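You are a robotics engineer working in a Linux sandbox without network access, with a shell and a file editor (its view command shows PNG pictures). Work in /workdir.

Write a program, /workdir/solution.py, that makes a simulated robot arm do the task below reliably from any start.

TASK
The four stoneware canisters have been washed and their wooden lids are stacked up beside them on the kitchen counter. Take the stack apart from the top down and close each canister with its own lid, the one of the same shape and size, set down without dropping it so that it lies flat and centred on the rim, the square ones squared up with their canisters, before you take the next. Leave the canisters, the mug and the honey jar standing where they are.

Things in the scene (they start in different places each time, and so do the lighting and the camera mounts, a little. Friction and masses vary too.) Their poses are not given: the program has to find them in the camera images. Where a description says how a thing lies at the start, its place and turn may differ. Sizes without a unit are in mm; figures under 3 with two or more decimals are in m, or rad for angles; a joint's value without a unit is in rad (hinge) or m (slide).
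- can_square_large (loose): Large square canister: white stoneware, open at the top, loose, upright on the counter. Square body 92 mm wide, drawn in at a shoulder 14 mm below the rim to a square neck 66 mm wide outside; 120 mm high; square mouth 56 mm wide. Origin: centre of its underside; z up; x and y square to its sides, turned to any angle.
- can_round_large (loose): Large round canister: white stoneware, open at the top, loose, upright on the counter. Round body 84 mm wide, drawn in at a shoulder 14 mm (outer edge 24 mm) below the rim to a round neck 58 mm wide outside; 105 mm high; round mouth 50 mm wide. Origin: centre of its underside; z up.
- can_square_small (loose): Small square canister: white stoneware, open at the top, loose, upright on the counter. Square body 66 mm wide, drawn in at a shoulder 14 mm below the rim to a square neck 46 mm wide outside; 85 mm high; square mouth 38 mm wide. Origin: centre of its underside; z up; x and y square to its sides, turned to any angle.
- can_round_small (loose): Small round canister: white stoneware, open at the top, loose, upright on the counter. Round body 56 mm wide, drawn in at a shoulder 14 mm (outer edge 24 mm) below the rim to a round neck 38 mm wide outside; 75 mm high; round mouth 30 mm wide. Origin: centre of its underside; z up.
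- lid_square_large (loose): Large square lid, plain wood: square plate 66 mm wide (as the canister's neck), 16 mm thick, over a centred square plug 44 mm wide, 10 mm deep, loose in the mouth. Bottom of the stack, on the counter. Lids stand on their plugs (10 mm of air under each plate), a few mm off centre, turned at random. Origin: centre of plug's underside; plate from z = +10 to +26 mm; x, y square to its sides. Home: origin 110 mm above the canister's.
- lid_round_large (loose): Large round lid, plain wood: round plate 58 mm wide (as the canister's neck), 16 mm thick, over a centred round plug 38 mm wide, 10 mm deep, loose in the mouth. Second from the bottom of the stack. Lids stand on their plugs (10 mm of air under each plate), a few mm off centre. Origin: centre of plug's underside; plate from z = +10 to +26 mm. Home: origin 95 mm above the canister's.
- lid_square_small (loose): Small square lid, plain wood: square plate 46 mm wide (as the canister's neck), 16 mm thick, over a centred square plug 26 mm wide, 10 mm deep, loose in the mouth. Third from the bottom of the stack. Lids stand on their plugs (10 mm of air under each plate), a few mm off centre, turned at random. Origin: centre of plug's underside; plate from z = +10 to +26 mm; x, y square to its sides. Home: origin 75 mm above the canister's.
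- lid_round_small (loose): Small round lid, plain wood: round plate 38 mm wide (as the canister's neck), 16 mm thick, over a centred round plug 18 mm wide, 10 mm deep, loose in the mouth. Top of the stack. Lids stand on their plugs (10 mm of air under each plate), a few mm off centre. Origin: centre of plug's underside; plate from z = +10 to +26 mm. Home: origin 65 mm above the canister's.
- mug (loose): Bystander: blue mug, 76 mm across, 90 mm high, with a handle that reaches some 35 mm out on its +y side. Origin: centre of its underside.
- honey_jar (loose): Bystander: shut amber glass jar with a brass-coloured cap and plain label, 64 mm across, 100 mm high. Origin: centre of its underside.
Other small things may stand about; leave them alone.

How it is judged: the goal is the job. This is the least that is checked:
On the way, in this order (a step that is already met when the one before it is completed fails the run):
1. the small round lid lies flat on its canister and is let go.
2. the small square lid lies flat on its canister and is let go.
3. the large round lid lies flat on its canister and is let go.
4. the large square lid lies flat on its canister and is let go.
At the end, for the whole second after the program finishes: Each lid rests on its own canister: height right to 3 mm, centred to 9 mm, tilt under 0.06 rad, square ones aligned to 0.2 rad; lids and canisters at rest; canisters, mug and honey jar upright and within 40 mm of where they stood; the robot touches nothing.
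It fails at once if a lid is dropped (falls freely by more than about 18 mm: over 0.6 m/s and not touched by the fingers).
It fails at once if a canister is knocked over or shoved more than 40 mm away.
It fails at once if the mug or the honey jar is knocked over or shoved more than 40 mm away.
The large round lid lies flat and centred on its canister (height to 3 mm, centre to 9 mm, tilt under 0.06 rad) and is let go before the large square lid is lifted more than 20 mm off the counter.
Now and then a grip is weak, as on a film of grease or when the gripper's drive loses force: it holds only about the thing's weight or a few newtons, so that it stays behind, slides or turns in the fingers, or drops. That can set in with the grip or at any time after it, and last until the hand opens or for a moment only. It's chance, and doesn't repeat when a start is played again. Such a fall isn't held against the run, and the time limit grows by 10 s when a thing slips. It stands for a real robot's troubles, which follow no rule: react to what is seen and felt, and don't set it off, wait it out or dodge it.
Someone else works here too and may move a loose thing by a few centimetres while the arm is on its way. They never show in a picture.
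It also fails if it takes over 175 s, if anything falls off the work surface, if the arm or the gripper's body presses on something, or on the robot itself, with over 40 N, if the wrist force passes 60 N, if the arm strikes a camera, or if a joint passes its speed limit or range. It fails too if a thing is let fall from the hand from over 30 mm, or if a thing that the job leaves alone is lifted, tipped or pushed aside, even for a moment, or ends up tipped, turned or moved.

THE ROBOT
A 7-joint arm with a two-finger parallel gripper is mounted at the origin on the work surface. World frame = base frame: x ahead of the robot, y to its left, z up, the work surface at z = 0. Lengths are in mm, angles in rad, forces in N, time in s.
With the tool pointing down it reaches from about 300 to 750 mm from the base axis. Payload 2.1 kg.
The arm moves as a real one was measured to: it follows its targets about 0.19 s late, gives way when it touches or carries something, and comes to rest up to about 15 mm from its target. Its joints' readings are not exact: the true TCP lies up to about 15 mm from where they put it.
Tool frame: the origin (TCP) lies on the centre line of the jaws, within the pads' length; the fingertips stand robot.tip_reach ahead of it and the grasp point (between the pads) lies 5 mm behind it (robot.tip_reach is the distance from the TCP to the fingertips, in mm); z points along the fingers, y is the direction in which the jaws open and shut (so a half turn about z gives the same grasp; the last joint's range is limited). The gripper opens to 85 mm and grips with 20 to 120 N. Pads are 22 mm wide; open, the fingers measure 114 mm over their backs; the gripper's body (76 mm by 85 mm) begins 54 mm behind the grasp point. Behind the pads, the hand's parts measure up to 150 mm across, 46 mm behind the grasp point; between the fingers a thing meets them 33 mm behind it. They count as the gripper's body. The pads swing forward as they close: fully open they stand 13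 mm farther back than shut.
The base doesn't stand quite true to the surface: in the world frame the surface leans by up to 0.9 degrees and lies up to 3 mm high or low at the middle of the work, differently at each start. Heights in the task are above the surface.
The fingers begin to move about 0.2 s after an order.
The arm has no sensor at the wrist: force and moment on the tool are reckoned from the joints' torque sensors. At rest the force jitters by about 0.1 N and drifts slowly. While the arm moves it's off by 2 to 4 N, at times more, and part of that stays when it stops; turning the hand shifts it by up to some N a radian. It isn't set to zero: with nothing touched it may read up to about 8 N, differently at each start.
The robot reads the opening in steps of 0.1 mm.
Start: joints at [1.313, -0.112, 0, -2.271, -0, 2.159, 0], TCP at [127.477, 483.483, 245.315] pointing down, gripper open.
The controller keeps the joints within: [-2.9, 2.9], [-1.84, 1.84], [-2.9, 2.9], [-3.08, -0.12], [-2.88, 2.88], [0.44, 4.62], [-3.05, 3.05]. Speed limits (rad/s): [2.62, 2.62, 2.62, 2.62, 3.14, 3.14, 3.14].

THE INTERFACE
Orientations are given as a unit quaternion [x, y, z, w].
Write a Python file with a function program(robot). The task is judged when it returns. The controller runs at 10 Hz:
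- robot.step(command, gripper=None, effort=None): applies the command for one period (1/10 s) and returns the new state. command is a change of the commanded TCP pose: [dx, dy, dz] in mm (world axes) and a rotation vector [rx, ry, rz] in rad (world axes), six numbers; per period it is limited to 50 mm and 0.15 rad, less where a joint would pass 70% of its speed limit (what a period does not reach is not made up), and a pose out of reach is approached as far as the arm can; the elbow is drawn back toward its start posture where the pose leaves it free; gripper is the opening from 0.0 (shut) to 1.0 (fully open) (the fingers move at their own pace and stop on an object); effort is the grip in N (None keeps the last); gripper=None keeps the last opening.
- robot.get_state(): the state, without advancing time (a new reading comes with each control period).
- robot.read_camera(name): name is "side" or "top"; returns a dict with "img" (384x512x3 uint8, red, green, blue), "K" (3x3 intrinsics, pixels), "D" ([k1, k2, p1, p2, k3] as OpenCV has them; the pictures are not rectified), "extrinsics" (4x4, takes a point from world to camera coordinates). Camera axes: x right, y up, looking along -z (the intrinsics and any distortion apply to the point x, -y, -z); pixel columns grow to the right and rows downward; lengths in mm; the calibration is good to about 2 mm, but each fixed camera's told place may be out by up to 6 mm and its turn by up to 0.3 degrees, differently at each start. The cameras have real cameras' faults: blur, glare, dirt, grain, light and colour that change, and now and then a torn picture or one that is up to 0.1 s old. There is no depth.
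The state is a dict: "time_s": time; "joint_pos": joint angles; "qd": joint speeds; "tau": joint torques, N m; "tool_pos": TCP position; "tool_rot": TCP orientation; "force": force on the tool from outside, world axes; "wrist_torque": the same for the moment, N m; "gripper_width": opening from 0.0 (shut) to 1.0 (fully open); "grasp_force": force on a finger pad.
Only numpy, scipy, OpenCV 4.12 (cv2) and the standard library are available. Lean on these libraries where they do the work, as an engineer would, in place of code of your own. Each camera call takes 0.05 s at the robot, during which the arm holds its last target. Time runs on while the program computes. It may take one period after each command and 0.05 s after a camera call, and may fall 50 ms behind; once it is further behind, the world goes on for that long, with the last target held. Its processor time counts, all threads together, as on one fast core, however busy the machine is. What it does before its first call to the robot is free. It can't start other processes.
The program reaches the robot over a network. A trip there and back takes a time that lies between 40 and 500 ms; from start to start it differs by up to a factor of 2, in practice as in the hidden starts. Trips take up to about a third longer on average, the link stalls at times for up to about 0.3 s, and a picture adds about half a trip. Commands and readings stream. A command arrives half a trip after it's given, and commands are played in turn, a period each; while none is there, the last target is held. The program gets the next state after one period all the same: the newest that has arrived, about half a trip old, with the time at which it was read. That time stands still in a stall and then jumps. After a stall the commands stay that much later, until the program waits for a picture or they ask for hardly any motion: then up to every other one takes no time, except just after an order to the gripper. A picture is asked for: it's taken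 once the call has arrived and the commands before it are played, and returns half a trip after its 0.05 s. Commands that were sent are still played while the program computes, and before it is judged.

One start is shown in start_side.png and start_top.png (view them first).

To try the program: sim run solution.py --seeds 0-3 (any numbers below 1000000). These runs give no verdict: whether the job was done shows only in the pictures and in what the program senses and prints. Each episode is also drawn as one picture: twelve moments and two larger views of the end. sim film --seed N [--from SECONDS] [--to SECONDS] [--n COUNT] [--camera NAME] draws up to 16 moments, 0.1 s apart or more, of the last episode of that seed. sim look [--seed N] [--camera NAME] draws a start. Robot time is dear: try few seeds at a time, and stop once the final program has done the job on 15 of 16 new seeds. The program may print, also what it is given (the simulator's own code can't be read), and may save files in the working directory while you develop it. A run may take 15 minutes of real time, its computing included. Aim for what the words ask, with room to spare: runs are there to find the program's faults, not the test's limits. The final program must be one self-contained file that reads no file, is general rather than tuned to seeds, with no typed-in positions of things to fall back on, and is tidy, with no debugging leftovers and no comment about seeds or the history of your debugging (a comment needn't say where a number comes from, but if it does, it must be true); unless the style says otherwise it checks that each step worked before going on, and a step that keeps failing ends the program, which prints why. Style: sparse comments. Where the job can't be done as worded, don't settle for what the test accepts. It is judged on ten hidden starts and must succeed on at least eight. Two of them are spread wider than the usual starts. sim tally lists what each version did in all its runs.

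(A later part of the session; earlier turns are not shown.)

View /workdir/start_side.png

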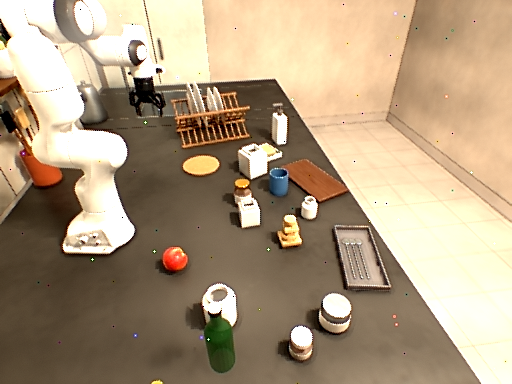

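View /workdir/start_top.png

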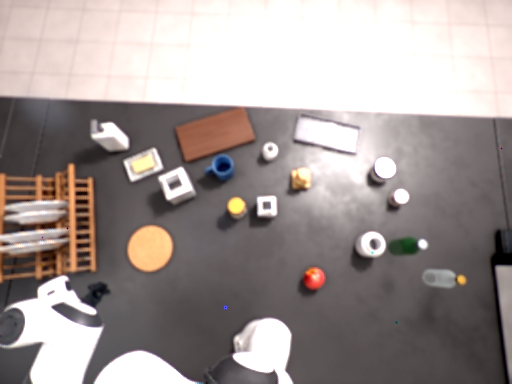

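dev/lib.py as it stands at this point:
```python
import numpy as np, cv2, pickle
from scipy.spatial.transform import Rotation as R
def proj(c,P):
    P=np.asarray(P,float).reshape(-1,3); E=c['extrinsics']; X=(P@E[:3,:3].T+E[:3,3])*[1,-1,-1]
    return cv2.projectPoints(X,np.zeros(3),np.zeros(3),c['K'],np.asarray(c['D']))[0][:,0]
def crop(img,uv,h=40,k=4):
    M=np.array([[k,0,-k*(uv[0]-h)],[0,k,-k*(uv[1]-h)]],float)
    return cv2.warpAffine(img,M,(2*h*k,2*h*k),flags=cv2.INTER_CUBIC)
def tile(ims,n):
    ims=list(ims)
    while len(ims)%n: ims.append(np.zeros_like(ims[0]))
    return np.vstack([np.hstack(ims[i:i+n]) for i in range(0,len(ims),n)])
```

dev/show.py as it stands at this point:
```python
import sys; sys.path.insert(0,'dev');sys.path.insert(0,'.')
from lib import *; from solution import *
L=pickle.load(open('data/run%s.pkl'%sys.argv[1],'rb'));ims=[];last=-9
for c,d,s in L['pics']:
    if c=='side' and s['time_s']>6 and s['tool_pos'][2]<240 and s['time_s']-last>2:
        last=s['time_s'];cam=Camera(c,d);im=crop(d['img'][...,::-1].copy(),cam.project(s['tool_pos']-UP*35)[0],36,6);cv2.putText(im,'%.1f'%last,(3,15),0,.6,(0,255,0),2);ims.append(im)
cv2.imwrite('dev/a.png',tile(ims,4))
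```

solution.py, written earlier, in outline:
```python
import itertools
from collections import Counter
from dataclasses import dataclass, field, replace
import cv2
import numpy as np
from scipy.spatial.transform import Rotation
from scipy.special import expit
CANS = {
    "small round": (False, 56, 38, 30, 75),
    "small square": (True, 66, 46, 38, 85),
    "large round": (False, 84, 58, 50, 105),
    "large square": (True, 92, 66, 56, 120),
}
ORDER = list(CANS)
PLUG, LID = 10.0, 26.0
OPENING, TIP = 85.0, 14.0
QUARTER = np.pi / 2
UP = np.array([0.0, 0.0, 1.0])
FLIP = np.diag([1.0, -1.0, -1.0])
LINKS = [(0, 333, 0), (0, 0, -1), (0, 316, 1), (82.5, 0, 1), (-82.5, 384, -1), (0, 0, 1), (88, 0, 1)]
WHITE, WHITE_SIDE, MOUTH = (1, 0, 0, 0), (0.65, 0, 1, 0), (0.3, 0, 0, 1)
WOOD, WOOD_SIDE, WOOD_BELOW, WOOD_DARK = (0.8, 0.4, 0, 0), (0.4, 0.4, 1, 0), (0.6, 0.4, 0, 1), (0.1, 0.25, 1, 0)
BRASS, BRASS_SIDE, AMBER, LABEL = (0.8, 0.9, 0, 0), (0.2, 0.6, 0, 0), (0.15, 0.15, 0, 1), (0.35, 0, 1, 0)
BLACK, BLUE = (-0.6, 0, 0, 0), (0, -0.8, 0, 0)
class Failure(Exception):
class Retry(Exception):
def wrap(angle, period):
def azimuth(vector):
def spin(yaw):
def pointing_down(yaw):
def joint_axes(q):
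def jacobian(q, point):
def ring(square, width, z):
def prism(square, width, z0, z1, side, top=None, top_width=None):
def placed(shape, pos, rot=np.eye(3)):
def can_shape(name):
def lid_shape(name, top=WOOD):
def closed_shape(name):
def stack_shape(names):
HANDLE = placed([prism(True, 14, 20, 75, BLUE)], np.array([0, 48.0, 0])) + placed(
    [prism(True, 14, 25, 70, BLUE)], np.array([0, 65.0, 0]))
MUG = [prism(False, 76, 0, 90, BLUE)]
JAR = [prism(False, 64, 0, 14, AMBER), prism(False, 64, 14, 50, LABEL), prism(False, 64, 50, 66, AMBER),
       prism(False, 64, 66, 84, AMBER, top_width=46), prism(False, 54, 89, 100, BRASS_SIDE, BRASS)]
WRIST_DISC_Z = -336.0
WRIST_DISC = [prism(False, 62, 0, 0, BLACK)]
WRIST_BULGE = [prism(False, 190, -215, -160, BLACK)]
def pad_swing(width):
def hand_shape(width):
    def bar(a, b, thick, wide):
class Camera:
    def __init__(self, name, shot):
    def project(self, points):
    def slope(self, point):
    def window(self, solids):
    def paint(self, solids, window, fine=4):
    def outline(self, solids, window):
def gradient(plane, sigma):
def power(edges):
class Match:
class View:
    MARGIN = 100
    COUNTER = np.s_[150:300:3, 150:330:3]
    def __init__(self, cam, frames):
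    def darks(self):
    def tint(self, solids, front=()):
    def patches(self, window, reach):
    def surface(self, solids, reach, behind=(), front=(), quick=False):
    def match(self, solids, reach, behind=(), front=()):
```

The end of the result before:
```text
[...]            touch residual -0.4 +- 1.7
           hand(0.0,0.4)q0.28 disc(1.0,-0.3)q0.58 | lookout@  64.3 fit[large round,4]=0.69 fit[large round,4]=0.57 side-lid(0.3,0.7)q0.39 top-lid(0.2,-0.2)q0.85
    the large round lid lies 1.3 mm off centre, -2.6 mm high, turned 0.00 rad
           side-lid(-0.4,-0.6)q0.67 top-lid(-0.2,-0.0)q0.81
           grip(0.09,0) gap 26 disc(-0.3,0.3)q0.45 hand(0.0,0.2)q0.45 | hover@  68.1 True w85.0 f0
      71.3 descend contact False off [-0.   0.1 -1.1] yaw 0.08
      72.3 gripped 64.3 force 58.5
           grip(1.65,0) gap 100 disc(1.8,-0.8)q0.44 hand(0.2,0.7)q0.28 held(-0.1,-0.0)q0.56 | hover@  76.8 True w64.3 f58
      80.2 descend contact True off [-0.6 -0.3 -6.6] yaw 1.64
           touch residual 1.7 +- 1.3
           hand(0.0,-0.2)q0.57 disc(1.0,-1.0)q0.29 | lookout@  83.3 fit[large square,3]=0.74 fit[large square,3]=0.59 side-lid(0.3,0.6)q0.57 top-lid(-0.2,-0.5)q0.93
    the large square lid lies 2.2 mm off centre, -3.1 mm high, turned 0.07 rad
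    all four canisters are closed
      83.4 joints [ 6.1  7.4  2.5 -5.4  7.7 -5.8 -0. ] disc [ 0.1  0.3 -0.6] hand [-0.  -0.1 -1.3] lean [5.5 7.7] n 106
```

```bash
cd /workdir; python3 - <<'E'
import sys; sys.path.insert(0,'dev')
from lib import *
np.set_printoptions(precision=1,suppress=True,linewidth=200)
for seed in (13,26,12):
  L=pickle.load(open(f'data/run{seed}.pkl','rb'));last=None
  for s,k in L['steps']:
    v=(round(s['gripper_width']*85,1),round(s['grasp_force']/3))
    if s['grasp_force']>8 and last and last[1]>2 and v!=last and abs(v[0]-last[0])>.15: print(seed,'%.2f'%s['time_s'],s['tool_pos'],'%.1f %.1f'%(s['gripper_width']*85,s['grasp_force']))
    last=v
L=pickle.load(open(f'data/run13.pkl','rb'))
for s,k in L['steps']:
    if 16<s['time_s']<19: print('%.2f'%s['time_s'],s['tool_pos'],s['force'],'%.1f %.1f'%(s['gripper_width']*85,s['grasp_force']),k or '')
E
python3 dev/show.py 13; sim film --seed 13 --from 17 --to 30 --n 6
```

View /workdir/dev/a.png

```text
13 16.73 [ 571.1 -155.3  108.7] 35.7 50.0
26 53.55 [391.  198.4  50.7] 56.4 33.4
12 78.55 [687.7 111.   31.4] 64.3 58.9
12 79.16 [687.  110.9  30.1] 65.0 31.9
16.12 [ 570.4 -155.1  108.4] [2.4 9.6 2. ] 63.9 0.0 
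16.22 [ 570.4 -155.2  108.3] [ 2.4 10.   1.7] 63.9 0.0 
16.32 [ 570.6 -155.3  108.3] [2.1 9.5 1.6] 63.9 0.0 
16.42 [ 570.6 -155.3  108.3] [2.2 9.6 2.1] 63.9 0.0 
16.52 [ 570.7 -155.3  108.4] [ 2.5 10.   1.8] 53.3 0.0 
16.63 [ 570.7 -155.3  108.3] [ 2.4 10.1  4.3] 37.2 9.6 
16.73 [ 571.1 -155.3  108.7] [3.7 9.9 3.5] 35.7 50.0 
16.82 [ 571.2 -155.3  108.7] [ 3.6 10.5  3.4] 35.7 49.9 
16.88 [ 571.2 -155.3  108.7] [ 3.5 10.4  3.6] 35.7 49.9 
17.01 [ 571.2 -155.3  108.7] [ 3.7 10.2  3.8] 35.7 49.9 
17.12 [ 571.2 -155.3  108.7] [ 3.8 10.3  3.8] 35.7 50.0 
17.22 [ 571.2 -155.3  108.7] [ 3.7 10.5  4. ] 35.7 50.0 
17.32 [ 571.2 -155.3  108.7] [ 3.6 10.6  4. ] 35.7 50.0 
17.43 [ 571.2 -155.3  108.6] [ 3.6 10.5  4.1] 35.7 50.0 
17.51 [ 571.3 -155.4  108.9] [ 3.6 10.4  2.6] 35.7 49.8 
17.62 [ 572.1 -155.4  112.8] [2.  9.7 0.6] 35.7 49.8 
17.65 [ 572.4 -155.4  114.6] [ 2.2 10.3  0.6] 35.7 49.8 
17.82 [ 575.3 -155.7  135.6] [ 0.1 10.6  1.8] 35.7 49.9 
17.92 [ 576.  -155.9  148. ] [3.5 9.7 2.8] 35.7 49.9 
18.02 [ 576.5 -156.6  157.3] [ 2.2 10.8  2.1] 35.7 49.9 
18.06 [ 576.1 -157.1  159.1] [ 2.5 11.3  4.3] 35.7 49.9 
18.22 [ 570.2 -161.3  158.4] [ 1.9 10.7  2.1] 37.6 4.0 
18.32 [ 565.5 -166.9  156. ] [ 1.5 10.8  2.6] 37.7 0.8 
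18.43 [ 561.5 -173.6  154.5] [ 2.7 10.2  1.2] 35.3 49.8 
18.51 [ 557.9 -180.   154. ] [ 2.  10.5  2.1] 35.3 49.8 
18.61 [ 553.2 -188.2  154. ] [ 2.3 10.6  1.5] 35.3 49.8 
18.72 [ 547.4 -197.6  154.4] [1. 9. 2.] 35.3 49.8 
18.81 [ 542.1 -205.8  154.7] [0.8 9.3 2.5] 35.3 49.8 
18.91 [ 536.2 -214.8  154.9] [0.7 9.6 0.1] 35.3 49.8 
picture: /workdir/pics/part_1_13.png
```

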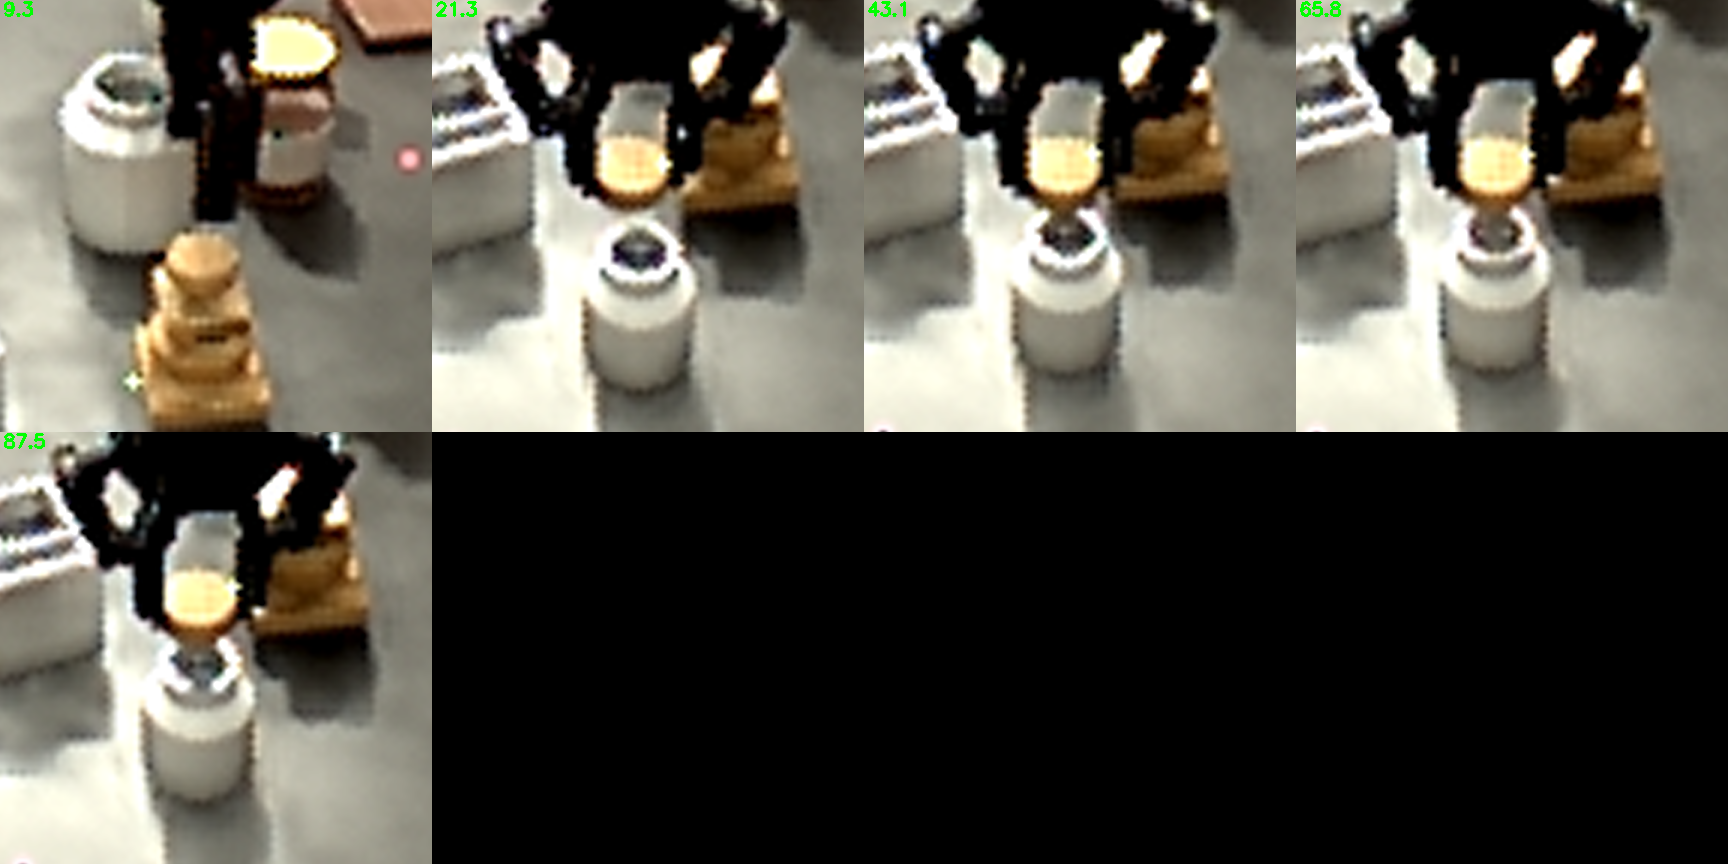

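```bash
cd /workdir; cat > dev/cal.py <<'E'
import sys,pickle,numpy as np
from collections import Counter,defaultdict
np.set_printoptions(precision=2,suppress=True,linewidth=200)
runs=[pickle.load(open(f'data/run{s}.pkl','rb'))['fit'] for s in sys.argv[2:]]
def kind(k):
    p=k.split(':')
    if p[0]=='measure': return p[1]+(' lid' if 'lid' in p[2] else ' '+p[2] if p[2] in('stack','mug','jar') else ' round' if 'round' in p[2] else ' square')
    return k
def solve(free):
    G={}
    def g(name,s):
        if name not in G:G[name]=(len(G),s)
        return G[name][0]
    blocks=[]
    for f in runs:
        n=len(f['priors']);cnt=Counter(r[0] for r in f['rows']);A=[];B=[];b=[];w=[];K=[];S=[]
        for sub,a,v,k,sig,st in f['rows']:
            k=kind(k)
            for i in range(len(v)):
                row=np.zeros(60)
                if 'disc' in free:
                    for j in range(3): row[g('disc%d'%j,10)]=a[i,22+j]
                if 'hand' in free: row[g('handz',10)]=a[i,27]
                if 'joint' in free:
                    for j in range(6): row[g('j%d(mrad)'%(j+1),10)]=a[i,j]*1e-3
                if 'px' in free and len(v)==2 and k in('side lid','top lid','measure_held:side','side round','measure_arm:side') and (i==1 or 'u' in free): row[g(k+'uv'[i],1)]=1/sig
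                if 'touch' in free and k in('feel_height','seat'): row[g(k,5)]=1/sig
                A.append(a[i,:n]);B.append(row);b.append(v[i]);w.append(1/cnt[sub]);K.append(k+' '+str(i));S.append(sig)
        blocks.append([np.array(x) for x in(A,B,b,w,K,S)]+[np.array(f['priors'])])
    m=len(G);sg=np.array([s for _,s in G.values()]);W=[b[3].copy() for b in blocks];y=np.zeros(m)
    for it in range(8):
        H=np.diag(sg**-2.) if m else np.zeros((0,0));r=np.zeros(m);Hs=[]
        for (A,B,b,w,K,S,p),ww in zip(blocks,W):
            B=B[:,:m];Hi=np.linalg.inv(A.T@(A*ww[:,None])+np.diag(p**-2.));Hs.append(Hi);C=B.T@(A*ww[:,None])
            H+=B.T@(B*ww[:,None])-C@Hi@C.T;r+=B.T@(ww*b)-C@Hi@(A.T@(ww*b))
        if m:y=np.linalg.solve(H,r)
        res=defaultdict(list);cost=0;X=[]
        for i,((A,B,b,w,K,S,p),Hi) in enumerate(zip(blocks,Hs)):
            x=Hi@(A.T@(W[i]*(b-B[:,:m]@y)));e=b-B[:,:m]@y-A@x;W[i]=w/(1+(e/2.5)**2);cost+=(w*6.25*np.log(1+(e/2.5)**2)).sum()+((x/p)**2).sum();X.append(x[:22])
            for k,ee,s in zip(K,e,S):res[k].append(ee*s)
    sd=np.sqrt(np.diag(np.linalg.inv(H))) if m else []
    print(free,'cost %.0f'%cost,{k:'%.2f+-%.2f'%(y[i],sd[i]) for k,(i,_) in G.items()})
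    return res,np.array(X)
for f in sys.argv[1].split('/'): res,X=solve(f.split(','))
for k in sorted(res): print('%-24s n%3d mean %.2f sd %.2f'%(k,len(res[k]),np.mean(res[k]),np.std(res[k])))
sc=np.r_[[1000]*7,[1]*3,[1000]*3,[1]*3,[1000]*3,1,1000,1000];print((X*sc).mean(0));print((X*sc).std(0))
E
python3 dev/cal.py none/disc/hand/joint/disc,hand/disc,hand,joint/disc,hand,touch/disc,hand,px,joint,touch/disc,hand,px 0 7 26 12 13 19
```

```text
['none'] cost 575 {}
['disc'] cost 540 {'disc0': '0.24+-0.87', 'disc1': '3.64+-0.61', 'disc2': '0.73+-1.63'}
['hand'] cost 535 {'handz': '-3.77+-0.57'}
['joint'] cost 488 {'j1(mrad)': '4.99+-2.85', 'j2(mrad)': '6.51+-2.30', 'j3(mrad)': '-0.53+-2.80', 'j4(mrad)': '-4.19+-2.52', 'j5(mrad)': '20.78+-2.75', 'j6(mrad)': '-7.18+-3.03'}
['disc', 'hand'] cost 511 {'disc0': '0.00+-0.87', 'disc1': '3.05+-0.61', 'disc2': '-0.14+-1.64', 'handz': '-3.29+-0.58'}
['disc', 'hand', 'joint'] cost 450 {'disc0': '-1.96+-1.11', 'disc1': '-0.31+-1.09', 'disc2': '-0.22+-1.66', 'handz': '-3.38+-0.58', 'j1(mrad)': '5.12+-2.89', 'j2(mrad)': '8.17+-2.39', 'j3(mrad)': '-0.79+-2.91', 'j4(mrad)': '-2.51+-2.86', 'j5(mrad)': '19.67+-4.82', 'j6(mrad)': '-12.32+-4.34'}
['disc', 'hand', 'touch'] cost 510 {'disc0': '0.03+-0.89', 'disc1': '3.08+-0.62', 'disc2': '-0.03+-1.72', 'handz': '-3.05+-0.82', 'feel_height': '-0.31+-0.72', 'seat': '0.26+-0.40'}
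['disc', 'hand', 'px', 'joint', 'touch'] cost 381 {'disc0': '-1.92+-1.12', 'disc1': '-0.61+-1.10', 'disc2': '-1.04+-1.78', 'handz': '-3.75+-1.66', 'j1(mrad)': '5.67+-2.90', 'j2(mrad)': '7.88+-2.41', 'j3(mrad)': '-1.60+-2.93', 'j4(mrad)': '-3.80+-3.00', 'j5(mrad)': '18.19+-4.92', 'j6(mrad)': '-9.55+-4.54', 'side roundv': '-0.30+-0.13', 'side lidv': '0.58+-0.12', 'top lidv': '0.34+-0.09', 'measure_arm:sidev': '0.02+-0.38', 'feel_height': '-0.06+-0.76', 'measure_held:sidev': '-0.38+-0.18', 'seat': '0.44+-0.46'}
['disc', 'hand', 'px'] cost 434 {'disc0': '-0.44+-0.89', 'disc1': '2.42+-0.63', 'disc2': '-0.90+-1.65', 'handz': '-4.58+-1.49', 'side roundv': '-0.29+-0.13', 'side lidv': '0.62+-0.12', 'top lidv': '0.37+-0.09', 'measure_arm:sidev': '0.28+-0.36', 'measure_held:sidev': '-0.40+-0.16'}
feel_height 0            n  6 mean -0.04 sd 0.17
measure_arm:side 0       n 70 mean 0.01 sd 0.19
measure_arm:side 1       n 70 mean -0.01 sd 0.34
measure_arm:top 0        n 70 mean -0.02 sd 0.32
measure_arm:top 1        n 70 mean -0.05 sd 0.32
measure_held:side 0      n 24 mean -0.09 sd 0.15
measure_held:side 1      n 24 mean -0.05 sd 0.39
pick 0                   n 21 mean 0.01 sd 0.13
pick 1                   n 21 mean 0.02 sd 0.17
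seat 0                   n 20 mean 0.04 sd 0.35
side jar 0               n 22 mean -0.12 sd 0.14
side jar 1               n 22 mean -0.30 sd 0.17
side lid 0               n 41 mean 0.04 sd 0.46
side lid 1               n 41 mean 0.03 sd 0.24
side mug 0               n 20 mean -0.15 sd 0.20
side mug 1               n 20 mean -0.25 sd 0.35
side round 0             n 57 mean 0.03 sd 0.27
side round 1             n 57 mean 0.05 sd 0.29
side square 0            n 59 mean 0.08 sd 0.14
side square 1            n 59 mean 0.02 sd 0.15
side stack 0             n 25 mean 0.14 sd 0.36
side stack 1             n 25 mean 0.20 sd 0.45
top jar 0                n 26 mean 0.22 sd 0.17
top jar 1                n 26 mean -0.08 sd 0.12
top lid 0                n 41 mean 0.00 sd 0.09
top lid 1                n 41 mean -0.00 sd 0.17
top mug 0                n 25 mean 0.22 sd 0.36
top mug 1                n 25 mean -0.10 sd 0.27
top round 0              n 57 mean -0.00 sd 0.24
top round 1              n 57 mean 0.01 sd 0.22
top square 0             n 61 mean -0.03 sd 0.21
top square 1             n 61 mean 0.06 sd 0.16
top stack 0              n 25 mean -0.12 sd 0.23
top stack 1              n 25 mean 0.16 sd 0.15
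[ 4.61  6.7   1.99 -5.57  3.73 -3.69  0.04  0.22  0.88 -0.09  0.55  2.55  2.49  0.71  1.54 -0.54  0.32 -0.34 -1.8   0.28  3.45  1.69]
[1.98 2.23 2.59 1.62 3.5  1.97 0.1  1.14 1.96 1.18 0.76 1.53 2.25 3.16 1.56 1.77 1.06 2.32 2.33 1.25 4.34 6.66]
```

```bash
cd /workdir; cat > dev/end.py <<'E'
import sys,glob,re,ast; sys.path.insert(0,'dev');sys.path.insert(0,'.')
from lib import *; from solution import *
rows=[]
for seed in sys.argv[1:]:
    f=max(glob.glob(f'pics/film_*_{seed}.png'),key=lambda p:int(p.split('_')[1]));im=cv2.imread(f)
    L=pickle.load(open(f'data/run{seed}.pkl','rb'));cams={c:Camera(c,d) for c,d,s in L['pics']}
    pos=L.get('end') or ast.literal_eval(re.search(r"(\{'small round.*\})",open(f'dev/log_{seed}.txt').read()).group(1));out=[]
    for n in ORDER:
        for c,x0 in(('top',0),('side',600)):
            uv=(cams[c].project(np.r_[pos[n][:2],CANS[n][4]-10.])[0]+.5)*600/512-.5+[x0,675]
            out.append(crop(im,uv,24,5))
    r=np.hstack(out);cv2.putText(r,seed,(3,18),0,.7,(0,255,0),2);rows.append(r)
cv2.imwrite('dev/a.png',np.vstack(rows))
E
python3 dev/end.py 12 0 7 26 19
```

View /workdir/dev/a.png

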